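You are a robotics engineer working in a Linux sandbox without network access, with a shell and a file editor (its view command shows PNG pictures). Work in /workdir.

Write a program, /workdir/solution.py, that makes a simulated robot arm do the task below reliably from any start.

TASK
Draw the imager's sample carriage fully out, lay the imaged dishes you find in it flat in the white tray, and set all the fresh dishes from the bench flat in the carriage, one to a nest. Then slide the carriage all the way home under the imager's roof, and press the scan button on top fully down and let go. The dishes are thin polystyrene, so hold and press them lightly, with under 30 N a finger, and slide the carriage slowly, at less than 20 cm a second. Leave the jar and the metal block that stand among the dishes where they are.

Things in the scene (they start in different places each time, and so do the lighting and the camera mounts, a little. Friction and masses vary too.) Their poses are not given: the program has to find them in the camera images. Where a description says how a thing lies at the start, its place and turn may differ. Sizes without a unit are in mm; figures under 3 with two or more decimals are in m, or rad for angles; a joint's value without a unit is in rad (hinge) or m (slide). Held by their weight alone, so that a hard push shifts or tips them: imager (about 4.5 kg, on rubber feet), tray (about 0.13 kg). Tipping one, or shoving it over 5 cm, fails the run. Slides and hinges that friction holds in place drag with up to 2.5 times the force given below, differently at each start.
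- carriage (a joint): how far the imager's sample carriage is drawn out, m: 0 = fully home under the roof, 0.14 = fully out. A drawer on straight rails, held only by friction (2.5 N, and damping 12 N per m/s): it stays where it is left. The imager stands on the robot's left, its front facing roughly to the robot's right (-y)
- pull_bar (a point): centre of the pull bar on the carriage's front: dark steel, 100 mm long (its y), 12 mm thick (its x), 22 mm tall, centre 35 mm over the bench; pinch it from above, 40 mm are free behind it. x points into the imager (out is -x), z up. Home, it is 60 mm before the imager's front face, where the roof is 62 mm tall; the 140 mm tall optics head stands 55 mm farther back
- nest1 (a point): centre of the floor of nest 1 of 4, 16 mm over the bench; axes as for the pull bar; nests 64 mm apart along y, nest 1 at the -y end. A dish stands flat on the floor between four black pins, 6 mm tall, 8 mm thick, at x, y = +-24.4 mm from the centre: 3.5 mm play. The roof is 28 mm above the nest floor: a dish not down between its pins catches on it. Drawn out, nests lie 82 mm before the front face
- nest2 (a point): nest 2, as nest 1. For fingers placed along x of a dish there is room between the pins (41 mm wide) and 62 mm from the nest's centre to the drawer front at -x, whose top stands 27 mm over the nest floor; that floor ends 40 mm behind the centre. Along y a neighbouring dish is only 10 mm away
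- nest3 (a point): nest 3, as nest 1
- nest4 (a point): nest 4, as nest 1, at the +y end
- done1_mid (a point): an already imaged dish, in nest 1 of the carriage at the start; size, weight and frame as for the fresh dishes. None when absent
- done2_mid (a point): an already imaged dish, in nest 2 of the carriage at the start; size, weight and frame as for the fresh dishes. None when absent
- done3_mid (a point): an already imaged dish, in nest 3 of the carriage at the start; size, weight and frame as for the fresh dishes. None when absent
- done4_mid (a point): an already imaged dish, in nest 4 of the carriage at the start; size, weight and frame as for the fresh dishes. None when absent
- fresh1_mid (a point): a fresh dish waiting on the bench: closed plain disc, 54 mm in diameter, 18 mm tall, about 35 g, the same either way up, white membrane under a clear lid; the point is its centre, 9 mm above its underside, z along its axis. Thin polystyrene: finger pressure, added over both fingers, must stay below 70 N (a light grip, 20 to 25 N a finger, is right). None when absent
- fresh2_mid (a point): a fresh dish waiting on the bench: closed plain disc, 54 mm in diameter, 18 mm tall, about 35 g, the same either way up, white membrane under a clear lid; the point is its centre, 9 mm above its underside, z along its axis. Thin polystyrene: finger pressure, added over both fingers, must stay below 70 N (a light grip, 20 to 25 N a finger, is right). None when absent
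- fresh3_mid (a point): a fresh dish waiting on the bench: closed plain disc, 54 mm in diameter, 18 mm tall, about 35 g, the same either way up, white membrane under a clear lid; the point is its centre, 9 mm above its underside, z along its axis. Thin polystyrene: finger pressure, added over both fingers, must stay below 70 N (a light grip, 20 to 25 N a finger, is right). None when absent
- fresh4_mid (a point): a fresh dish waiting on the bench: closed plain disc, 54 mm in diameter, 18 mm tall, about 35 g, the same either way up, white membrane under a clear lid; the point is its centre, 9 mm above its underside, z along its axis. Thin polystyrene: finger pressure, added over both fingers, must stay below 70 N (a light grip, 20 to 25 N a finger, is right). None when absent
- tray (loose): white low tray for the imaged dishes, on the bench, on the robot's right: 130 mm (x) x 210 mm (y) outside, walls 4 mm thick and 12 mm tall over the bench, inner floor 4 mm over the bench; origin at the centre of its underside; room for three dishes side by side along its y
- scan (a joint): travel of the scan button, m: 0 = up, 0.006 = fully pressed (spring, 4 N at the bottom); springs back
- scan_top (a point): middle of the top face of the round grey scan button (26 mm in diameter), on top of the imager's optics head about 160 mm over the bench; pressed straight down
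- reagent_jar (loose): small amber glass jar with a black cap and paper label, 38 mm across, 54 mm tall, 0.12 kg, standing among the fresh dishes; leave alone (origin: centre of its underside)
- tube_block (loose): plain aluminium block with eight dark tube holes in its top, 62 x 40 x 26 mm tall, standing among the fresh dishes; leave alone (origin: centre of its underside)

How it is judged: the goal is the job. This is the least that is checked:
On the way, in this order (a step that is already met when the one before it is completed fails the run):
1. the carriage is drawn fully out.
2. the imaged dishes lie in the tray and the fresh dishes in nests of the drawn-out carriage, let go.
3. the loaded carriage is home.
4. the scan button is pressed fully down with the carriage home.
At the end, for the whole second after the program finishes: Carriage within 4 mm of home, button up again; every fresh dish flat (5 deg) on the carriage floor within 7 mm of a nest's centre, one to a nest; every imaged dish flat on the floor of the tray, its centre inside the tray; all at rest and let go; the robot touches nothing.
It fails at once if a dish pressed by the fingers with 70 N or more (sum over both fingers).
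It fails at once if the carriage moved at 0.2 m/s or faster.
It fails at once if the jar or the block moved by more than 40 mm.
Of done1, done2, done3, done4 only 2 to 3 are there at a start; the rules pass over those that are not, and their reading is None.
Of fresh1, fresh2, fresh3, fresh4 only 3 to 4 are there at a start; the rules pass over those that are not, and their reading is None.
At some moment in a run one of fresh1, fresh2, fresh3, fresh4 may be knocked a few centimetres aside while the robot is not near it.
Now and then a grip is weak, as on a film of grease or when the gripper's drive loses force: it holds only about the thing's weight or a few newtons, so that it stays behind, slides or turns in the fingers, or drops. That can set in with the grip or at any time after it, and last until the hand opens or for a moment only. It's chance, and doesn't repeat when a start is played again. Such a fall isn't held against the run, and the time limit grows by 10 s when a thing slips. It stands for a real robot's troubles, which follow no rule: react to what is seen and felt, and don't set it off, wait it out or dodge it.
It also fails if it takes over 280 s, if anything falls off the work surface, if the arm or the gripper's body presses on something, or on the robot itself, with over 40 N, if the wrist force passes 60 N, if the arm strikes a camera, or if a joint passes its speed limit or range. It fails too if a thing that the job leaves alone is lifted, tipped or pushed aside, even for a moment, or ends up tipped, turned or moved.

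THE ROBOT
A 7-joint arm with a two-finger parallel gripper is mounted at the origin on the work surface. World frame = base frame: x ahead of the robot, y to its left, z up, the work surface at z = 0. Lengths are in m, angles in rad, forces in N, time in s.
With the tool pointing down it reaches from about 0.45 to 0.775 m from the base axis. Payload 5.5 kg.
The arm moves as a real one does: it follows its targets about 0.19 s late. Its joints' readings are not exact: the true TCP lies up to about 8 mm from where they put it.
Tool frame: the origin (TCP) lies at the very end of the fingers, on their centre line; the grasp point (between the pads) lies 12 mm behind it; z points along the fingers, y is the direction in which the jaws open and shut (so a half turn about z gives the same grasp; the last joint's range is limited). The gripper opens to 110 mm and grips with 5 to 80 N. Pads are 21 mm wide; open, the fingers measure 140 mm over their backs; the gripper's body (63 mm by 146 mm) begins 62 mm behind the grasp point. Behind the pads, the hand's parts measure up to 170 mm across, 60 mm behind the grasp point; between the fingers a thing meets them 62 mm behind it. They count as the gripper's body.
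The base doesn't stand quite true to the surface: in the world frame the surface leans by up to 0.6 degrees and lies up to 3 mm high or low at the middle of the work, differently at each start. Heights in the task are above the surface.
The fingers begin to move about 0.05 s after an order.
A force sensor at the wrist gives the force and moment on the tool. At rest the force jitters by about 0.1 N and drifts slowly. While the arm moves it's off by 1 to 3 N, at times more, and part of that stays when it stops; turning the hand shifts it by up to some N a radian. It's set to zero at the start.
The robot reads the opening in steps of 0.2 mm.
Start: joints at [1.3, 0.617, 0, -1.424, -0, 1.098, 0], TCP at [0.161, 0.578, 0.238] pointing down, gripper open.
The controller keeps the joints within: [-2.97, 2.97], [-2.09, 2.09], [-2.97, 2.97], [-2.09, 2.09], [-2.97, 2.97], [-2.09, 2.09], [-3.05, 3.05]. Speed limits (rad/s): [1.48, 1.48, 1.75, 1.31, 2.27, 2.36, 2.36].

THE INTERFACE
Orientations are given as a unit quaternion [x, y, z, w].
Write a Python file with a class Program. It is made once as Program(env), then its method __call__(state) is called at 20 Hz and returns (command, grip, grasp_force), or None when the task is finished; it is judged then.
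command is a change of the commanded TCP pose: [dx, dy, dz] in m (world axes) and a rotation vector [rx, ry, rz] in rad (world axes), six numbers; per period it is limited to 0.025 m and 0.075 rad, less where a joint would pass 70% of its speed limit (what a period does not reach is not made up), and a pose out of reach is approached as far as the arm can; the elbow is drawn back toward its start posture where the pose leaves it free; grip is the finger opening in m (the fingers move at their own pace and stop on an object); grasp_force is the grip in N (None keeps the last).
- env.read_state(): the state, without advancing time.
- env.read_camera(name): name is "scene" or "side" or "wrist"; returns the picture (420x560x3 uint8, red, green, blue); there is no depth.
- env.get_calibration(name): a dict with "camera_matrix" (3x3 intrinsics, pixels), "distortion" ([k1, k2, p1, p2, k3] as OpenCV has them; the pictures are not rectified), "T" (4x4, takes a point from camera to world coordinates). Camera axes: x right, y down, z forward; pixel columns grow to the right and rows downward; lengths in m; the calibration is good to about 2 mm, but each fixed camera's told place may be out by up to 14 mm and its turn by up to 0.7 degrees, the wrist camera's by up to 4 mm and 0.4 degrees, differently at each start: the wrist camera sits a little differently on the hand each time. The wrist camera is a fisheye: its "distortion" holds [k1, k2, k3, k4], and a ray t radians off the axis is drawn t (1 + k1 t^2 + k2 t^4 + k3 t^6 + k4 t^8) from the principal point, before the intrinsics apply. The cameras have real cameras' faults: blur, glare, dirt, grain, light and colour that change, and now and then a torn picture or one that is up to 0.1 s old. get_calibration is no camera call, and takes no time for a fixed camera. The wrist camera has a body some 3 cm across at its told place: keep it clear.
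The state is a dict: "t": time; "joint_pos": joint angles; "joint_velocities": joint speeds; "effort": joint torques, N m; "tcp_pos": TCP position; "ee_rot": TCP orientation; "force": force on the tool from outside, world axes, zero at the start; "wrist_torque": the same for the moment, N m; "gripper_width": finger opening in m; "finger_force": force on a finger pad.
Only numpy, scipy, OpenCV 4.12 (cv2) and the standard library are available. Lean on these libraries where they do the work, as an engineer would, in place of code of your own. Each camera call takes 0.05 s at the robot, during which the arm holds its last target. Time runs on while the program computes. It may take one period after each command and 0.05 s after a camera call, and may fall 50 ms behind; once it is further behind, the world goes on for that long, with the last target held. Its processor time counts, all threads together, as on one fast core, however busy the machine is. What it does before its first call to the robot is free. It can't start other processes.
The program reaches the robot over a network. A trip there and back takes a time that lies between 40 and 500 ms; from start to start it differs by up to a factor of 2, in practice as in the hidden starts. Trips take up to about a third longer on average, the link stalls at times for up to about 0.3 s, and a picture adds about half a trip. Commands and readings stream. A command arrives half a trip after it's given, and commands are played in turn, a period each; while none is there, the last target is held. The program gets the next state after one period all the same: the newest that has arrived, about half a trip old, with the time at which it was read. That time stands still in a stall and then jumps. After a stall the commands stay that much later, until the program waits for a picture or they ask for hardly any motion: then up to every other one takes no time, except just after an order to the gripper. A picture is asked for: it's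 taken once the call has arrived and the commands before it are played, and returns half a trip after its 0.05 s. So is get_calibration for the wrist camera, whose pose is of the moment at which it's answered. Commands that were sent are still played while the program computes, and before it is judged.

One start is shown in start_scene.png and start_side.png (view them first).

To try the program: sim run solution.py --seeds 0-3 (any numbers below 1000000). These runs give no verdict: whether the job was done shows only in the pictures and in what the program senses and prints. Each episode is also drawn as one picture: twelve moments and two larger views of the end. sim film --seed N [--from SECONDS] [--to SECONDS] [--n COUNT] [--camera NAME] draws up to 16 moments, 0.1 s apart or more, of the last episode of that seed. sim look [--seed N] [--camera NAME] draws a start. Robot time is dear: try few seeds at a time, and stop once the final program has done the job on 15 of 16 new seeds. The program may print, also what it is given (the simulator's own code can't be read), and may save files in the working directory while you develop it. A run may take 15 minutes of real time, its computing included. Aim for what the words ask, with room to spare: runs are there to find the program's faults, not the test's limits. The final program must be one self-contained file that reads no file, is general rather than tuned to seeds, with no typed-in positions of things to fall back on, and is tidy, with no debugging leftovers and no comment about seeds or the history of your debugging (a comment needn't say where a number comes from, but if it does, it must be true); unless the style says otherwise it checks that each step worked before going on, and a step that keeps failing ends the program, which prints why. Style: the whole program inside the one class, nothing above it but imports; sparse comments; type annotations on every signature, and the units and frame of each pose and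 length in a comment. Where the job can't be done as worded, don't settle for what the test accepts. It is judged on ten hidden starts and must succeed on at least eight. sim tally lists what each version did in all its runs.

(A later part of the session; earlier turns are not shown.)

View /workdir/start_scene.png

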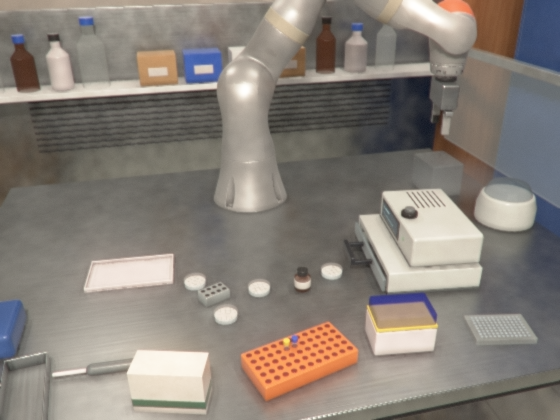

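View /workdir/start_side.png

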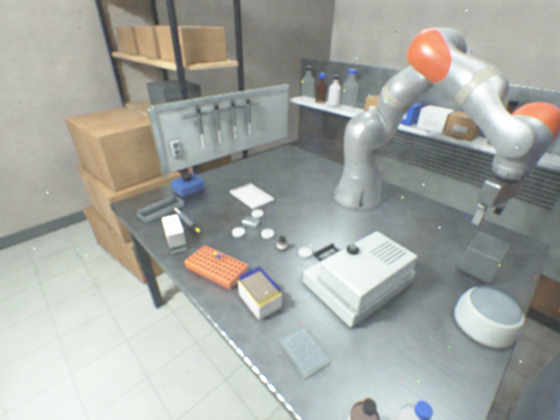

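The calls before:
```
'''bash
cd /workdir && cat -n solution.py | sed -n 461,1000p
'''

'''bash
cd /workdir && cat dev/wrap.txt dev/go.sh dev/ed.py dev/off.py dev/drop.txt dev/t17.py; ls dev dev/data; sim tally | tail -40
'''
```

```text
   461	    def touch_floor(self, rise: float, reach: float) -> Generator:
   462	        """Feels for a floor `rise` m over the bench, notes its height and stops at the gripping height."""
   463	        contact = yield from self.feel(-self.UP, reach, 2.0)
   464	        if contact is None:
   465	            raise RuntimeError("no floor was felt where one should be")
   466	        contact[2] -= 0.0105 * np.sin(self.pitch)  # a leaning fingertip touches with its edge
   467	        self.heights.append((*contact[:2], contact[2] - rise, 0.0007))
   468	        yield from self.shift(contact + self.DISH_GRIP * self.UP)
   469	
   470	    def is_holding(self) -> bool:
   471	        return abs(self.state["gripper_width"] - 2 * self.DISH_RADIUS) < 0.004
   472	
   473	    def while_holding(self, dish: SimpleNamespace, steps: Iterable[np.ndarray]) -> Generator:
   474	        """Runs the steps unless the dish leaves the fingers; returns whether it is still held."""
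   475	        for command in steps:
   476	            yield command
   477	            if not self.is_holding():
   478	                print("The dish is not in the fingers.")
   479	                dish.lost = dish.rise > 0 or np.linalg.norm(self.tcp()[:2] - dish.xy) > 0.005
   480	                dish.xy, self.held_pitch = self.tcp()[:2], 0.0
   481	                yield self.step(self.target + 0.01 * self.UP, self.yaw)
   482	                yield from self.lift()
   483	                return False
   484	        return True
   485	
   486	    # ---- the map ----
   487	
   488	    def square_yaw(self) -> float:
   489	        """The hand yaw that lays the jaws along the carriage's travel."""
   490	        return float(self.imager[3] - np.pi / 2)
   491	
   492	    def nest(self, n: int) -> np.ndarray:
   493	        return self.at(self.imager, self.NESTS[n])[:2]
   494	
   495	    def nest_of(self, dish: SimpleNamespace) -> int | None:
   496	        return next((n for n in range(4) if dish.rise > 0.01 and np.linalg.norm(self.nest(n) - dish.xy) < 0.009), None)
   497	
   498	    def is_vacant(self, xy: np.ndarray, but: SimpleNamespace) -> bool:
   499	        return all(dish is but or dish.lost or np.linalg.norm(dish.xy - xy) > 0.057 for dish in self.dishes)
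   500	
   501	    def free_nest(self, dish: SimpleNamespace) -> np.ndarray:
   502	        for n in range(4):
   503	            if self.is_vacant(self.nest(n), dish):
   504	                return self.nest(n)
   505	        raise RuntimeError("no nest is free")
   506	
   507	    def tray_slot(self, dish: SimpleNamespace) -> np.ndarray:
   508	        """The ends of the tray are filled first; a dish that met a wall goes a little farther in."""
   509	        imaged = [other for other in self.dishes if other.imaged]
   510	        span = (0.064 if len(imaged) > 2 else 0.045) - 0.005 * min(dish.misses, 2)  # m, tray y
   511	        wanted = (span, -span, 0.0)[min(sum(other.stowed for other in imaged), 2)]
   512	        for y in sorted(np.linspace(-span, span, 65), key=lambda y: abs(y - wanted)):
   513	            if self.is_vacant(xy := self.at(self.tray, (0, y, 0))[:2], dish):
   514	                return xy
   515	        raise RuntimeError("the tray has no room left")
   516	
   517	    def level(self, point: np.ndarray) -> tuple[float, float]:
   518	        """The bench's z under a point and its standard error (m), from a plane through the heights so far."""
   519	        known = np.array(self.heights)
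   520	        rows = np.column_stack([np.ones(len(known)), known[:, :2] - point[:2]]) / known[:, 3:]
   521	        covariance = np.linalg.inv(rows.T @ rows + np.diag([0.02 ** -2, 0.009 ** -2, 0.009 ** -2]))
   522	        plane = covariance @ rows.T @ (known[:, 2] / known[:, 3])
   523	        return float(plane[0]), float(np.sqrt(covariance[0, 0]))
   524	
   525	    def cell(self, xy: np.ndarray) -> np.ndarray:
   526	        """(column, row) in the bench map."""
   527	        return np.round((xy[..., :2] - self.BENCH[::2]) / self.GRID).astype(int)
   528	
   529	    def sample(self, grid: np.ndarray, xy: np.ndarray) -> np.ndarray:
   530	        cells = np.clip(self.cell(xy), 0, np.array(grid.shape[::-1]) - 1)
   531	        return grid[cells[..., 1], cells[..., 0]]
   532	
   533	    def room(self, but: SimpleNamespace | None, is_open: bool, above: float = 0.0, with_dishes: bool = True) -> np.ndarray:
   534	        """Bench map of the distance (m) to the nearest thing that rises higher than `above` m."""
   535	        mask, out = self.clutter.copy(), self.TRAVEL * is_open
   536	        # m, each in its own frame: x and y limits and rise of the housing, carriage, drawer front, bar, block and tray
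   537	        boxes = [(self.imager, 0.06, 0.33, -0.168, 0.168, 0.062), (self.imager, 0.056 - out, 0.06, -0.138, 0.138, self.NEST_RISE),
   538	                 (self.imager, 0.046 - out, 0.056 - out, -0.152, 0.152, 0.043), (self.imager, -0.006 - out, 0.046 - out, -0.051, 0.051, 0.046),
   539	                 (self.block, -0.032, 0.032, -0.021, 0.021, 0.026), (self.tray, -0.065, 0.065, -0.105, 0.105, self.TRAY_RISE)]
   540	        for side in (-1, 1):
   541	            boxes += [(self.tray, side * 0.061, side * 0.065, -0.105, 0.105, 0.012), (self.tray, -0.065, 0.065, side * 0.101, side * 0.105, 0.012)]
   542	        for pose, x0, x1, y0, y1, rise in boxes:
   543	            if rise > above:
   544	                corners = self.at(pose, [(x0, y0, 0), (x1, y0, 0), (x1, y1, 0), (x0, y1, 0)])
   545	                cv2.fillConvexPoly(mask, self.cell(corners).astype(np.int32), 1)
   546	        discs = [(dish.xy, self.DISH_RADIUS, dish.rise + self.DISH_HEIGHT) for dish in self.dishes if with_dishes and dish is not but]
   547	        for xy, radius, rise in discs + ([] if self.jar is None else [(self.jar, 0.024, 0.054)]):
   548	            if rise > above:
   549	                cv2.circle(mask, self.cell(xy).tolist(), round(radius / self.GRID), 1, -1)
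   550	        return cv2.distanceTransform(1 - mask, cv2.DIST_L2, 5) * self.GRID
   551	
   552	    def best_yaw(self, dish: SimpleNamespace, is_open: bool | None = None) -> tuple[float, float]:
   553	        """The hand yaw that leaves the fingers most room around a dish, and that room (m)."""
   554	        if self.nest_of(dish) is not None:
   555	            return self.square_yaw(), 0.01
   556	        above = dish.rise + (0 if dish.flat else 0.008)
   557	        room = self.room(dish, self.is_open if is_open is None else is_open, above)
   558	        # m, about the dish with x toward the camera: the fingers' footprints, and the corners of the hand
   559	        fingers = list(product((-0.011, 0, 0.011), (-0.05, -0.04, -0.03, 0.03, 0.04, 0.05), [0]))
   560	        corners = list(product((-0.032, 0.032), (-0.085, 0.085), [0])) + [(0.087, 0, 0)]
   561	        sweep = 90 if np.linalg.norm(dish.xy) > 0.415 else 50  # degrees; near the base the hand must be able to lean outward
   562	        yaws = np.arctan2(dish.xy[1], dish.xy[0]) + np.radians(np.arange(-sweep, sweep + 1, 5))
   563	        poses = [np.array([*dish.xy, 0, yaw]) for yaw in yaws]
   564	        gaps = np.array([self.sample(room, self.at(pose, fingers)).min() for pose in poses])
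   565	        gaps -= np.array([self.depth(self.at(pose, corners)).max() > 0.105 for pose in poses])
   566	        best = np.argmax(np.minimum(gaps, 0.02) - 0.003 * np.abs(yaws - self.square_yaw()))
   567	        return float(yaws[best]), float(gaps[best])
   568	
   569	    def depth(self, points: np.ndarray) -> np.ndarray:
   570	        """x in the imager frame, m."""
   571	        return (points[..., :2] - self.imager[:2]) @ [np.cos(self.imager[3]), np.sin(self.imager[3])]
   572	
   573	    def clear_of_imager(self, xy: np.ndarray) -> np.ndarray:
   574	        return xy - max(0.0, self.depth(xy) + 0.015) * np.array([np.cos(self.imager[3]), np.sin(self.imager[3])])
   575	
   576	    def is_handy(self, dish: SimpleNamespace) -> bool:
   577	        """Whether a dish is clear of the carriage's travel and can be gripped with the carriage out."""
   578	        shut, drawn = (self.sample(self.room(dish, is_open), dish.xy) for is_open in (False, True))
   579	        if drawn < min(shut, self.DISH_RADIUS + 0.008):
   580	            return False
   581	        return self.best_yaw(dish, True)[1] >= min(0.008, self.best_yaw(dish, False)[1])
   582	
   583	    def way_out(self, dish: SimpleNamespace) -> np.ndarray:
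   584	        """The nearest place (m, world) from which a dish on the bench lifts past everything tall."""
   585	        if dish.rise > 0:
   586	            return dish.xy
   587	        spots = dish.xy + np.array(list(product(np.linspace(-0.03, 0.03, 21), repeat=2)))
   588	        room = self.sample(self.room(dish, self.is_open, 0.03), spots)
   589	        return spots[np.argmax(np.minimum(room, self.DISH_RADIUS + 0.002) - 0.2 * np.linalg.norm(spots - dish.xy, axis=1))]
   590	
   591	    def bar_grip_offset(self) -> float:
   592	        """Where along the bar (m, imager y) the outer finger ends up clear of the jar."""
   593	        offsets = np.array([0.0, -0.02, 0.02])
   594	        tips = self.at(self.imager, [(-self.TRAVEL - 0.025, y, 0) for y in offsets])
   595	        return float(offsets[np.minimum(np.linalg.norm(tips[:, :2] - self.jar, axis=1), 0.06).argmax()])
   596	
   597	    def detour(self, dish: SimpleNamespace, goal: np.ndarray) -> np.ndarray:
   598	        """Two control points (m, world) for the carrying path that passes least over things a dropped dish would hit."""
   599	        start, bearings = self.target, np.arange(16) * np.pi / 8
   600	        offsets = [(reach * np.cos(bearing), reach * np.sin(bearing), 0) for reach in (0.04, 0.12, 0.24) for bearing in bearings]
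   601	        bends = np.array(list(product(start + offsets, goal + offsets)))
   602	        paths = self.curve(start, bends[:, 0], bends[:, 1], goal, np.linspace(0, 1, 40)[:, None, None])[..., :2]
   603	        bar = np.linalg.norm(paths[:, :, None] - self.at(self.imager, [(0.02 - self.TRAVEL * self.is_open, y, 0) for y in (-0.025, 0.025)])[:, :2], axis=3)
   604	        risk = 1 + 2 * np.clip(1 - self.sample(self.room(dish, self.is_open), paths) / 0.04, 0, 1)
   605	        risk += 8 * np.clip(1 - self.sample(self.room(dish, self.is_open, 0.036), paths) / 0.03, 0, 1)
   606	        risk += 60 * np.clip(1 - bar.min(axis=2) / 0.07, 0, 1)
   607	        risk += 100 * np.clip(1 - np.linalg.norm(paths - self.jar, axis=2) / 0.09, 0, 1)
   608	        radius, ends = np.linalg.norm(paths, axis=2), np.linalg.norm([start[:2], goal[:2]], axis=1)
   609	        risk += 1000 * ((radius < min(0.405, *ends) - 0.002) | (radius > max(0.67, *ends) + 0.002))
   610	        risk += 1000 * (self.depth(paths) > max(-0.005, self.depth(start) + 0.002))
   611	        return bends[(risk[1:] * np.linalg.norm(np.diff(paths, axis=0), axis=2)).sum(axis=0).argmin()]
   612	
   613	    # ---- finding things ----
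   614	
   615	    def look_over_bench(self, stations: Sequence[tuple[float, float]] = SURVEY) -> Generator:
   616	        self.grip, views = 0.11, []
   617	        for station in stations:
   618	            views.append((yield from self.look_from(np.array(station), 0.2, -0.3)))
   619	        return views
   620	
   621	    def fit_head(self, view: SimpleNamespace, guess: np.ndarray) -> SimpleNamespace:
   622	        return self.fit([view], self.head_outline(), guess, (0.01, 0.01, 0.01, 0.03), 0.006)
   623	
   624	    def fit_dish(self, views: list[SimpleNamespace], xy: np.ndarray, rise: float, rise_error: float = 1e-4) -> SimpleNamespace:
   625	        membrane = self.ring(self.MEMBRANE_RADIUS, (0, 0, self.MEMBRANE_HEIGHT), 1)  # m, dish frame
   626	        return self.fit(views, membrane, np.array([*xy, self.level(xy)[0] + rise, 0]), (0.005, 0.005, rise_error, 1e-4), 0.005)
   627	
   628	    def find_tray(self, views: list[SimpleNamespace]) -> np.ndarray:
   629	        area = (0.25, 0.80, -0.62, -0.04)  # m, world: the robot's right
   630	        field = sum(self.edge_field(view, area, self.imager[2] + 0.008) for view in views) / len(views)
   631	        outline = self.tray_outline()
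   632	        score, yaws = self.match(field, outline[outline[:, 5] > 0], np.radians(np.arange(-45, 46, 3)))
   633	        centre, cell = self.peaks(score, area, -1.0)[0]
   634	        return np.array([*centre, self.level(centre)[0], yaws[cell]])
   635	
   636	    def refine_tray(self, view: SimpleNamespace, guess: np.ndarray) -> np.ndarray:
   637	        """The rim and the floor's edge look alike, so the fit is tried from neighbouring places too."""
   638	        guesses = [np.append(self.at(guess, (x, y, 0)), guess[3]) for x, y in product((0, -0.009, 0.009), repeat=2)]
   639	        fits = [self.fit([view], self.tray_outline(), pose, (0.01, 0.01, 0.003, 0.03), 0.004) for pose in guesses]
   640	        best = max(fits, key=lambda fit: fit.support + 0.05 * (fit is fits[0]))
   641	        if best.support < 0.2:
   642	            raise RuntimeError("the tray was not found")
   643	        return best.pose
   644	
   645	    def find_block(self, views: list[SimpleNamespace], z: float) -> np.ndarray:
   646	        # m, block frame
   647	        holes = np.vstack([self.ring(0.0048, hole, -1, 8) for hole in product((-0.0225, -0.0075, 0.0075, 0.0225), (-0.01, 0.01), [0])])
   648	        field = sum(self.edge_field(view, self.BENCH, z + 0.026) for view in views) / len(views)
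   649	        score, yaws = self.match(field, holes, np.radians(np.arange(0, 180, 10)))
   650	        for centre, cell in self.peaks(score * (1 - cv2.dilate(self.clutter, np.ones((21, 21)))), self.BENCH, 0.25):
   651	            return np.array([*centre, z, yaws[cell]])
   652	        raise RuntimeError("the block was not found")
   653	
   654	    def find_jar(self, views: list[SimpleNamespace], z: float) -> np.ndarray:
   655	        cap = self.ring(0.0135, (0, 0, 0), -1, 32)
   656	        score = np.mean([maximum_filter(self.match(self.edge_field(view, self.BENCH, z + 0.05), cap)[0], 3) for view in views], axis=0)
   657	        for centre, _ in self.peaks(score * (self.room(None, False) > 0.012), self.BENCH, 0.3):
   658	            return centre
   659	        raise RuntimeError("the jar was not found")
   660	
   661	    def misplacement(self, view: SimpleNamespace) -> np.ndarray:
   662	        """The shift (m, world) that makes a fixed camera agree with the wrist camera about the dishes."""
   663	        score, votes = np.pad(self.dish_score(view, 0.0), 25), np.zeros((51, 51))
   664	        for column, row in (self.cell(dish.xy) for dish in self.dishes):
   665	            votes += score[row:row + 51, column:column + 51]
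   666	        if votes.max() < 0.55 * max(len(self.dishes), 2):
   667	            return np.zeros(3)
   668	        return np.append((25 - np.array(np.unravel_index(votes.argmax(), votes.shape))[::-1]) * self.GRID, 0)
< truncated lines 209-337 >
...              turn = (Rotation.from_quat(self.state["ee_rot"]) * self.attitude.inv()).magnitude()
   798	                if np.linalg.norm(self.tcp() - goal) < 0.0004 and turn < 0.003:
   799	                    return
   800	                yield np.zeros(6)
   801	                if self.state_is_new:
   802	                    still = still + 1 if np.linalg.norm(self.tcp() - before) < 0.0002 else 0
   803	                    before = self.tcp()
   804	            self.target, self.attitude = self.tcp(), Rotation.from_quat(self.state["ee_rot"])
   805	        if np.linalg.norm(self.tcp() - goal) > 0.003:
   806	            raise RuntimeError(f"the arm does not reach {goal.round(3)}")
   807	
   808	    def rest_force(self) -> Generator:
   809	        readings = []
   810	        for _ in range(3):
   811	            yield np.zeros(6)
   812	            readings.append(self.state["force"])
   813	        return np.mean(readings, axis=0)
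   814	
   815	    def feel(self, heading: np.ndarray, reach: float, force: float, brisk: float = 0.0, rest: np.ndarray | None = None) -> Generator:
   816	        """Creeps up to `reach` m until the force against it is `force` N over `rest`; returns the TCP there, or None.
   817	
   818	        The arm is very stiff, so the force is bounded by how far the target may lead it. Only the
   819	        first `brisk` m, where whatever is met gives way, allow a longer lead.
   820	        """
   821	        if rest is None:
   822	            rest = yield from self.rest_force()
   823	        start, until = self.target, self.state["t"] + 2 + reach / 0.0007
   824	        while (self.tcp() - start) @ heading < reach and self.state["t"] < until:
   825	            if (rest - self.state["force"]) @ heading > force:
   826	                return self.tcp()
   827	            most = 0.0016 if (self.target - start) @ heading < brisk else 0.00065  # m
   828	            lead = (self.target - self.tcp()) @ heading
   829	            yield self.step(self.target + heading * np.clip(most - lead, 0, most / 6), self.yaw)
   830	        return None
   831	
   832	    def jaws(self, opening: float, speed: float) -> Generator:
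   833	        """Runs the jaws to an opening (m) at `speed` m/s and waits for them."""
   834	        start = self.state["gripper_width"]
   835	        for width in np.linspace(start, opening, int(abs(opening - start) / speed * 20) + 2)[1:]:
   836	            self.grip = float(width)
   837	            yield np.zeros(6)
   838	        yield from self.hold(0.25)
   839	
   840	    # ---- vision ----
   841	
   842	    def look_from(self, point: np.ndarray, height: float, yaw: float) -> Generator:
   843	        """A wrist picture with the camera over a point, as near as the arm allows, and the TCP at z = `height`."""
   844	        offset = Rotation.from_euler("xz", [np.pi, yaw + np.pi]).apply(self.mount[:3, 3])
   845	        xy = point[:2] - offset[:2]
   846	        radius = np.linalg.norm(xy)
   847	        yield from self.go(np.append(xy * np.clip(radius, min(0.42, np.linalg.norm(point[:2])), 0.76) / radius, height), yaw)
   848	        return self.look()
   849	
   850	    def look(self, name: str = "wrist") -> SimpleNamespace:
   851	        picture = self.env.read_camera(name)
   852	        if name == "wrist":
   853	            self.state = self.env.read_state()
   854	            return self.make_view(picture, self.wrist, self.hand() @ self.mount, self.hand())
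   855	        calibration = self.env.get_calibration(name)
   856	        pose = np.array(calibration["T"])
   857	        pose[:3, 3] += self.fixed_shift[name]
   858	        return self.make_view(picture, calibration, pose, None)
   859	
   860	    def make_view(self, picture: np.ndarray, calibration: dict[str, Any], pose: np.ndarray, hand: np.ndarray | None) -> SimpleNamespace:
   861	        """`pose` takes the camera frame and `hand` the tool frame to the world (m); `hand` is None for a fixed camera."""
   862	        gray = cv2.GaussianBlur(picture.mean(axis=2, dtype=np.float32), (0, 0), 0.8)
   863	        view = SimpleNamespace(
   864	            picture=picture, gray=gray, slope=np.dstack(np.gradient(gray)[::-1]), clear=np.zeros(gray.shape, np.uint8),
   865	            grain=0.3 + 2 * float(np.median(np.abs(gray - cv2.GaussianBlur(gray, (0, 0), 1.5))[40:280])),
   866	            matrix=np.array(calibration["camera_matrix"]), distortion=np.array(calibration["distortion"]),
   867	            axes=pose[:3, :3], centre=pose[:3, 3].copy(), hand=hand)
   868	        view.clear[3:-3, 3:-3] = 1
   869	        if hand is not None:
   870	            lens = np.zeros_like(view.clear)
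   871	            view.clear &= cv2.circle(lens, view.matrix[:2, 2].astype(int).tolist(), int(1.15 * view.matrix[0, 0]), 1, -1)
   872	            half = self.state["gripper_width"] / 2
   873	            # m, tool frame: x, y and z limits of the gripper's body and its fingers
   874	            boxes = [((-0.024, 0.034), (-0.075, 0.075), (-0.11, -0.072))]
   875	            boxes += [((-0.014, 0.014), (side * (half - 0.004), side * (half + 0.019)), (-0.075, 0.004)) for side in (-1, 1)]
   876	            for box in boxes:
   877	                points = np.stack(np.meshgrid(*[np.linspace(*limits, 6) for limits in box]), axis=-1).reshape(-1, 3)
   878	                pixels = self.project(view, points @ hand[:3, :3].T + hand[:3, 3])
   879	                cv2.fillConvexPoly(view.clear, cv2.convexHull(pixels.astype(np.int32)), 0)
   880	        return view
   881	
   882	    def project(self, view: SimpleNamespace, points: np.ndarray) -> np.ndarray:
   883	        local = (points.reshape(-1, 3) - view.centre) @ view.axes
   884	        local[:, 2] = np.maximum(local[:, 2], 1e-3)
   885	        if view.hand is None:
   886	            pixels = cv2.projectPoints(local, np.zeros(3), np.zeros(3), view.matrix, view.distortion)[0]
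   887	        else:
   888	            pixels = cv2.fisheye.distortPoints((local[:, :2] / local[:, 2:])[None], view.matrix, view.distortion)
   889	        return pixels.reshape(*points.shape[:-1], 2).astype(np.float32)
   890	
   891	    def top_down(self, view: SimpleNamespace, image: np.ndarray, area: Sequence[float], z: float) -> tuple[np.ndarray, np.ndarray]:
   892	        """The image laid onto the plane at height z over an area (m, world), and where that is in sight."""
   893	        x0, x1, y0, y1 = area
   894	        plane = view.axes.T @ np.column_stack([[self.GRID, 0, 0], [0, self.GRID, 0], np.array([x0, y0, z]) - view.centre])
   895	        model = cv2 if view.hand is None else cv2.fisheye
   896	        size = (round((x1 - x0) / self.GRID), round((y1 - y0) / self.GRID))
   897	        maps = model.initUndistortRectifyMap(view.matrix, view.distortion, np.linalg.inv(plane), np.eye(3), size, cv2.CV_32FC1)
   898	        return cv2.remap(image, *maps, cv2.INTER_LINEAR), cv2.remap(view.clear, *maps, cv2.INTER_NEAREST)
   899	
   900	    def coloured(self, view: SimpleNamespace, z: float) -> np.ndarray:
   901	        """Bench map of strongly coloured things, such as racks, at height z (m)."""
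   902	        flat, clear = self.top_down(view, view.picture, self.BENCH, z)
   903	        red, _, blue = cv2.split(cv2.GaussianBlur(flat.astype(np.float32), (0, 0), 1.5))
   904	        mask = ((red - blue) / (red + blue + 20) > 0.35).astype(np.uint8) * clear
   905	        return cv2.morphologyEx(mask, cv2.MORPH_CLOSE, np.ones((7, 7)))
   906	
   907	    def edge_field(self, view: SimpleNamespace, area: Sequence[float], z: float) -> np.ndarray:
   908	        """Top-down brightness gradients, scaled so that every clear edge counts as one whatever the exposure."""
   909	        flat, clear = self.top_down(view, view.gray, area, z)
   910	        slope = np.dstack(np.gradient(cv2.GaussianBlur(np.log(flat + 15), (0, 0), 0.7))[::-1])
   911	        clear, size = cv2.erode(clear, np.ones((5, 5))), np.linalg.norm(slope, axis=2)
   912	        noise = 0.01 + (2 * np.median(size[clear > 0]) if clear.any() else 0)
   913	        return cv2.GaussianBlur((slope * (clear / np.hypot(size, noise))[..., None]).astype(np.float32), (0, 0), 0.8)
   914	
   915	    def match(self, field: np.ndarray, outline: np.ndarray, yaws: Sequence[float] = (0.0,)) -> tuple[np.ndarray, np.ndarray]:
   916	        """Maps of how well the outline fits at each cell (up to 1), and at which yaw."""
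   917	        scores = []
   918	        for yaw in yaws:
   919	            turned = self.placed(outline, np.array([0, 0, 0, yaw]))
   920	            cells = np.round(turned[:, :2] / self.GRID).astype(int)
   921	            half = int(np.abs(cells).max())
   922	            kernel = np.zeros((2 * half + 1, 2 * half + 1, 2), np.float32)
   923	            np.add.at(kernel, (cells[:, 1] + half, cells[:, 0] + half), -turned[:, 3:5] * turned[:, 5:] / len(turned))
   924	            scores.append(cv2.matchTemplate(np.pad(field, ((half, half), (half, half), (0, 0))), kernel, cv2.TM_CCORR))
   925	        return np.max(scores, axis=0), np.asarray(yaws)[np.argmax(scores, axis=0)]
   926	
   927	    def peaks(self, score: np.ndarray, area: Sequence[float], least: float) -> list[tuple[np.ndarray, tuple[int, int]]]:
   928	        """Local maxima, best first: world (x, y) in m and map cell."""
   929	        score = score + 1e-9 * np.arange(score.size).reshape(score.shape) / score.size
   930	        cells = sorted(zip(*np.nonzero((score == maximum_filter(score, 25)) & (score > least))), key=lambda cell: -score[cell])
   931	        return [(np.array(cell[::-1]) * self.GRID + area[::2], cell) for cell in cells]
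   932	
   933	    def trace(self, view: SimpleNamespace, outline: np.ndarray, reach: float) -> tuple[np.ndarray, np.ndarray, np.ndarray]:
   934	        """For each outline point: the offset (m) of the edge along its normal, its weight (1/m), and whether it is in sight."""
   935	        offsets = np.linspace(-reach, reach, 25)
   936	        normals = outline[:, 3:6] * (1, 1, 0)
   937	        pixels = self.project(view, outline[:, None, :3] + offsets[:, None] * normals[:, None])
   938	        seen = cv2.remap(view.clear, pixels, None, cv2.INTER_NEAREST).all(axis=1)
   939	        along = self.project(view, outline[:, :3] + 0.001 * np.cross(self.UP, normals)) - pixels[:, 12]
   940	        across = along[:, ::-1] * (1, -1) / (np.linalg.norm(along, axis=1, keepdims=True) + 1e-9)
   941	        scale = (across * (pixels[:, -1] - pixels[:, 0])).sum(axis=1) / (2 * reach)  # pixels per m
   942	        slope = cv2.remap(view.slope, pixels, None, cv2.INTER_CUBIC)
   943	        contrast = -outline[:, 5:] * np.sign(scale)[:, None] * (slope * across[:, None]).sum(axis=2)
   944	        rows, peak = np.arange(len(outline)), contrast.argmax(axis=1)
   945	        inner = np.clip(peak, 1, 23)
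   946	        before, top, after = (contrast[rows, inner + k] for k in (-1, 0, 1))
   947	        between = np.clip(0.5 * (before - after) / np.minimum(before - 2 * top + after, -1e-9), -1, 1)
   948	        found = seen & (peak == inner) & (top > view.grain) & (top > 0.9 * np.linalg.norm(slope[rows, inner], axis=1))
   949	        weight = found * np.abs(scale) * np.abs(top) / (np.abs(top) + 2 * view.grain)
   950	        return offsets[inner] + between * reach / 12, weight, seen
   951	
   952	    def fit(self, views: list[SimpleNamespace], outline: np.ndarray, guess: np.ndarray, slack: Sequence[float], reach: float) -> SimpleNamespace:
   953	        """Fits an outline's pose to edges within `reach` m of the guess; `slack` is the guess's error.
   954	
   955	        A fifth unknown (m) takes up the blooming of bright areas. `support` is the share
   956	        of the points in sight that lie on an edge.
   957	        """
   958	        slack = np.append(slack, 0.0004)
   959	        start = estimate = np.append(guess, 0.0)
   960	        for span in (reach, (reach + 0.003) / 2, 0.003):
   961	            points = self.placed(outline, estimate)
   962	            normals, arms = points[:, 3:5], points[:, :2] - estimate[:2]
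   963	            points[:, :2] += estimate[4] * normals * points[:, 5:]
   964	            offset, weight, seen = np.hstack([self.trace(view, points, span) for view in views])
   965	            effect = np.vstack([np.column_stack([
   966	                normals, (normals * (points[:, :2] - view.centre[:2])).sum(axis=1) / (view.centre[2] - points[:, 2]),
   967	                arms[:, 0] * normals[:, 1] - arms[:, 1] * normals[:, 0], points[:, 5]]) for view in views]) * slack
   968	            system = np.vstack([weight[:, None] * effect, np.eye(5)])
   969	            wanted = np.concatenate([weight * offset, (start - estimate) / slack])
   970	            change = least_squares(lambda x: system @ x - wanted, np.zeros(5), lambda x: system,
   971	                                   loss="cauchy", f_scale=200 * span, max_nfev=15).x
   972	            estimate = estimate + change * slack
   973	        miss = effect @ change - offset
   974	        on_edge = (weight > 0) & (np.abs(miss) < 0.0012)
   975	        return SimpleNamespace(pose=estimate[:4], support=on_edge.sum() / max(seen.sum(), 1), in_sight=seen.mean())
   976	
   977	    # ---- shapes ----
   978	
   979	    def at(self, pose: np.ndarray, points: Sequence) -> np.ndarray:
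   980	        """Takes points (m) from the frame at `pose` to the world."""
   981	        return Rotation.from_euler("z", pose[3]).apply(np.array(points, float)) + pose[:3]
   982	
   983	    def placed(self, outline: np.ndarray, pose: np.ndarray) -> np.ndarray:
   984	        return np.hstack([self.at(pose, outline[:, :3]), Rotation.from_euler("z", pose[3]).apply(outline[:, 3:].copy())])
   985	
   986	    def ring(self, radius: float, centre: Sequence[float], shade: int, count: int = 48) -> np.ndarray:
   987	        angles = np.arange(count) * 2 * np.pi / count
   988	        normals = np.column_stack([np.cos(angles), np.sin(angles), np.zeros(count)])
   989	        return np.hstack([radius * normals + centre, normals + shade * self.UP])
   990	
   991	    def rectangle(self, half_x: float, half_y: float, centre: Sequence[float], shade: int, pitch: float = 0.006) -> np.ndarray:
   992	        xs, ys = (np.linspace(-half, half, int(2 * half / pitch) + 2)[1:-1] for half in (half_x, half_y))
   993	        rows = [(side * half_x, y, 0, side, 0, shade) for side in (-1, 1) for y in ys]
   994	        rows += [(x, side * half_y, 0, 0, side, shade) for side in (-1, 1) for x in xs]
   995	        return np.array(rows) + (*centre, 0, 0, 0)
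   996	
   997	    def head_outline(self) -> np.ndarray:
   998	        """m, imager frame: the optics head's top, its six vents and the button's collar."""
   999	        vents = [self.rectangle(0.002, 0.049, (0.18 + 0.014 * i, 0.068, 0.14), -1, 0.012) for i in range(6)]
  1000	        collar = self.ring(0.02, (*self.BUTTON[:2], 0.146), -1)
```

```text


import pickle, os, sys, time, traceback
np.set_printoptions(precision=4, suppress=True, linewidth=170, legacy='1.25')
_P = Program
class Program(_P):
    def __init__(self, env):
        super().__init__(env); self._f=None; self._log=[]
    def make_view(self, picture, calibration, pose, hand):
        v=super().make_view(picture, calibration, pose, hand)
        f=sys._getframe(); names=[]
        while f: names.append(f.f_code.co_name); f=f.f_back
        if self._f is None:
            key='%d'%(int(abs(pose[:3,3]@[1e5,3e5,7e5]))%100000); print('saved',key)
            self._f=open('dev/data/r_%s.pkl'%key,'wb',buffering=0)
        self._f.write(pickle.dumps(dict(im=picture,cal=dict(calibration,T=pose.copy()),hand=hand,s=dict(self.state),who=[n for n in names if n not in('make_view','look','look_from','__call__','run')][:3],imager=np.copy(getattr(self,'imager',0)),heights=list(self.heights))))
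        return v
    def __call__(self, s):
        try: r=super().__call__(s)
        except Exception: traceback.print_exc(file=sys.stdout); r=None
        if self._f: self._f.write(pickle.dumps(np.array((s['t'],*s['tcp_pos'],*self.target,*s['force'],*s['wrist_torque'],s['gripper_width'],s['finger_force'],self.grip,*s['joint_pos']))))
        return r
    def _p(self,*a): print('  %.1f'%self.state['t'],*a)
    def _d(self,d): return '%s(%.1f %.1f r%.1f%s)'%('I' if d.imaged else 'F',*(d.xy*1e3),d.rise*1e3,''.join(' '+k for k in('flat','seen','lost','stowed') if getattr(d,k)))
    def fit(self,views,o,g,sl,r):
        f=super().fit(views,o,g,sl,r); who=sys._getframe(1).f_code.co_name
        if who=='fit_dish': who=sys._getframe(2).f_code.co_name
        if who not in('refine_tray','spot_dishes') and who!='<listcomp>': self._p('fit',who,'d',((f.pose-g)*1e3).round(1),'sup %.2f %.2f'%(f.support,f.in_sight))
        return f
    def refine_tray(self,v,g):
        r=super().refine_tray(v,g); self._p('tray',g,r); return r
    def survey(self,f):
        yield from super().survey(f); self._p('imager',self.imager,'block',self.block,'jar',self.jar,self.fixed_shift,[self._d(d) for d in self.dishes])
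    def slide(self,*a):
        r=yield from super().slide(*a); self._p('slide',r,'drag %.1f'%self.drag); return r
    def covered_nests(self,v):
        r=super().covered_nests(v); self._p('covered',r); return r
    def feel(self,h,reach,force,brisk=0.0,rest=None):
        s=self.target.copy(); t=self.state['t']; r=yield from super().feel(h,reach,force,brisk,rest)
        l=self.level(s); self._p('feel %.1fs'%(self.state['t']-t),'hit' if r is not None else 'none','moved %.1f rise %.1f doubt %.1f'%((self.tcp()-s)@h*1e3,(self.tcp()[2]-l[0])*1e3,l[1]*1e3)); return r
    def pick(self,d):
        self._p('pick',self._d(d),np.round(self.best_yaw(d),3)); r=yield from super().pick(d); return r
    def search(self,d):
        self._p('search',self._d(d)); yield from super().search(d); self._p('searched',self._d(d))
    def set_down(self,d,xy,*a):
        r=yield from super().set_down(d,xy,*a); self._p('set_down',xy,r,self._d(d)); return r
#!/bin/bash
# usage: go.sh seeds [extra]
cd /workdir; cat solution.py dev/wrap.txt $2 > dev/prog.py
sim run dev/prog.py --seeds $1 | tee dev/last.txt
awk '/^seed [0-9]+: /{s=$2; sub(":","",s)} /saved/{print "mv dev/data/r_"$2".pkl dev/data/s"s".pkl"}' dev/last.txt | bash
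s=open('/workdir/solution.py').read()
def rep(a,b,n=1):
    global s
    assert s.count(a)==n,(a,s.count(a)); s=s.replace(a,b)
def between(a,b,new):
    global s
    i=s.index(a);j=s.index(b,i); s=s[:i]+new+s[j:]
def save(): open('/workdir/solution.py','w').write(s)
import sys;sys.path.insert(0,'/workdir/dev');sys.path.insert(0,'/workdir')
from show import *
from solution import Program
from types import SimpleNamespace
np.set_printoptions(legacy='1.25')
P=Program(None)
def mk(s):
    P.state=s['s']; return P.make_view(s['im'],s['cal'],s['cal']['T'],s['hand'])
def over(s,pose,outline,z,h,r):
    im=lg(ortho(s,pose[:2],z,h,r,pose[3]))
    pts=P.placed(outline,pose);C=s['cal']['T'][:3,3]
    q=C+(pts[:,:3]-C)*((z-C[2])/(pts[:,2]-C[2]))[:,None]
    l=R.from_euler('z',-pose[3]).apply(q-pose[:3])
    for a in l: cv2.circle(im,(int(round((a[0]+h[0])/r)),int(round((h[1]-a[1])/r))),1,(255,0,0),-1)
    return im
    _n=0; _armed=None; _open=0
    def detour(self,d,g):
        self._armed=PLAN.get(self._n); self._n+=1; self._from=self.target.copy(); self._to=g; return super().detour(d,g)
    def while_holding(self,dish,steps):
        def mine():
            for c in steps:
                if self._armed is not None:
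                    kind,v=self._armed; p=self.tcp()
                    d=self.depth(p); inward=self.depth(self._to)>self.depth(self._from)
                    if (kind=='depth' and ((d>v) if inward else (d<v))) or (kind=='left' and np.linalg.norm((p-self._to)[:2])<v):
                        self._armed=None; self.grip=0.06; self._p('FORCED DROP',kind,v,p)
                yield c
        return (yield from super().while_holding(dish,mine()))
from off import *
for k in (0,1,3,4,5,6,10,11,12,13,14):
    sh,L=load(k); sv=[s for s in sh if s['who'][0] in('survey','look_over_bench')][:5]; P.imager=sv[0]['imager'];P.heights=sv[0]['heights']
    v=[mk(s) for s in sv]; area=(0.25,0.80,-0.62,-0.04); o=P.tray_outline()
    out=[]
    for vs,ol in((v[2:4],o[o[:,5]>0]),(v[:4],o[o[:,5]>0]),(v[1:4],o[o[:,2]>0.01][o[o[:,2]>0.01][:,5]>0])):
        f=sum(P.edge_field(x,area,P.imager[2]+0.008) for x in vs)/len(vs)
        sc,yw=P.match(f,ol,np.radians(np.arange(-45,46,3))); pk=P.peaks(sc,area,0)
        out.append('%s %.2f %.2f'%((pk[0][0]*1e3).round(),sc[pk[0][1]],sc[pk[1][1]]))
    print(k,out)
sh,L=load(14)
ims=[]
for s in sh:
    if s['who'][0]=='look_at':
        v=mk(s);ims.append(lg(ortho(s,v.centre[:2],0.012,(0.05,0.05),0.0003)))
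sheet(ims,'dev/a.png',4)
for r in L[(L[:,0]>140)&(L[:,0]<151)][::6]: print('%.2f z %.1f f %s w %.1f ff %.1f'%(r[0],r[3]*1e3,r[7:10].round(1),r[13]*1e3,r[14]))
dev:
a.png
b.png
base.txt
c.png
d.png
d1.txt
d2.txt
data
drop.txt
ed.py
explore1.py
explore2.py
explore3.py
go.sh
last.txt
off.py
prog.py
rows.pkl
show.py
t1.py
t10.py
t11.py
t12.py
t13.py
t14.py
t15.py
t16.py
t17.py
t2.py
t3.py
t4.py
t5.py
t6.py
t7.py
t8.py
t9.py
v1.py
vis.py
wrap.txt
x1.txt

dev/data:
e1_0.pkl
e2_1.pkl
e2_2.pkl
e2_3.pkl
e2_4.pkl
e2_5.pkl
e2_6.pkl
e3_0.pkl
s0.pkl
s1.pkl
s10.pkl
s11.pkl
s12.pkl
s13.pkl
s14.pkl
s2.pkl
s3.pkl
s4.pkl
s5.pkl
s6.pkl
version 1, dev/explore1.py: 1 runs, on seeds 0; peak wrist force 1 N, highest fall 0 mm, largest shift of a thing to be left alone 0 mm
version 2, dev/explore3.py: 1 runs, on seeds 0; peak wrist force 19 N, highest fall 0 mm, largest shift of a thing to be left alone 0 mm
version 3, dev/explore2.py: 6 runs, on seeds 1-6; peak wrist force 3 N, highest fall 0 mm, largest shift of a thing to be left alone 0 mm
version 4, dev/prog.py: 1 runs, on seeds 2; peak wrist force 64 N, highest fall 0 mm, largest shift of a thing to be left alone 0 mm
version 5, dev/prog.py: 1 runs, on seeds 2; peak wrist force 53 N, highest fall 0 mm, largest shift of a thing to be left alone 0 mm
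version 6, dev/prog.py: 3 runs, on seeds 0-2; peak wrist force 20 N, highest fall 0 mm, largest shift of a thing to be left alone 0 mm
version 7, dev/prog.py: 3 runs, on seeds 0-1,4; peak wrist force 19 N, highest fall 1 mm, largest shift of a thing to be left alone 0 mm
version 8, dev/prog.py: 1 runs, on seeds 3; peak wrist force 15 N, highest fall 44 mm, largest shift of a thing to be left alone 0 mm
version 9, dev/prog.py: 1 runs, on seeds 2; peak wrist force 17 N, highest fall 8 mm, largest shift of a thing to be left alone 0 mm
version 10, dev/prog.py: 1 runs, on seeds 3; peak wrist force 15 N, highest fall 37 mm, largest shift of a thing to be left alone 0 mm
version 11, dev/prog.py: 4 runs, on seeds 5-6,10-11; peak wrist force 21 N, highest fall 0 mm, largest shift of a thing to be left alone 2 mm
version 12, dev/prog.py: 4 runs, on seeds 6,12-14; peak wrist force 24 N, highest fall 0 mm, largest shift of a thing to be left alone 0 mm
The program as it stands hasn't run.
```

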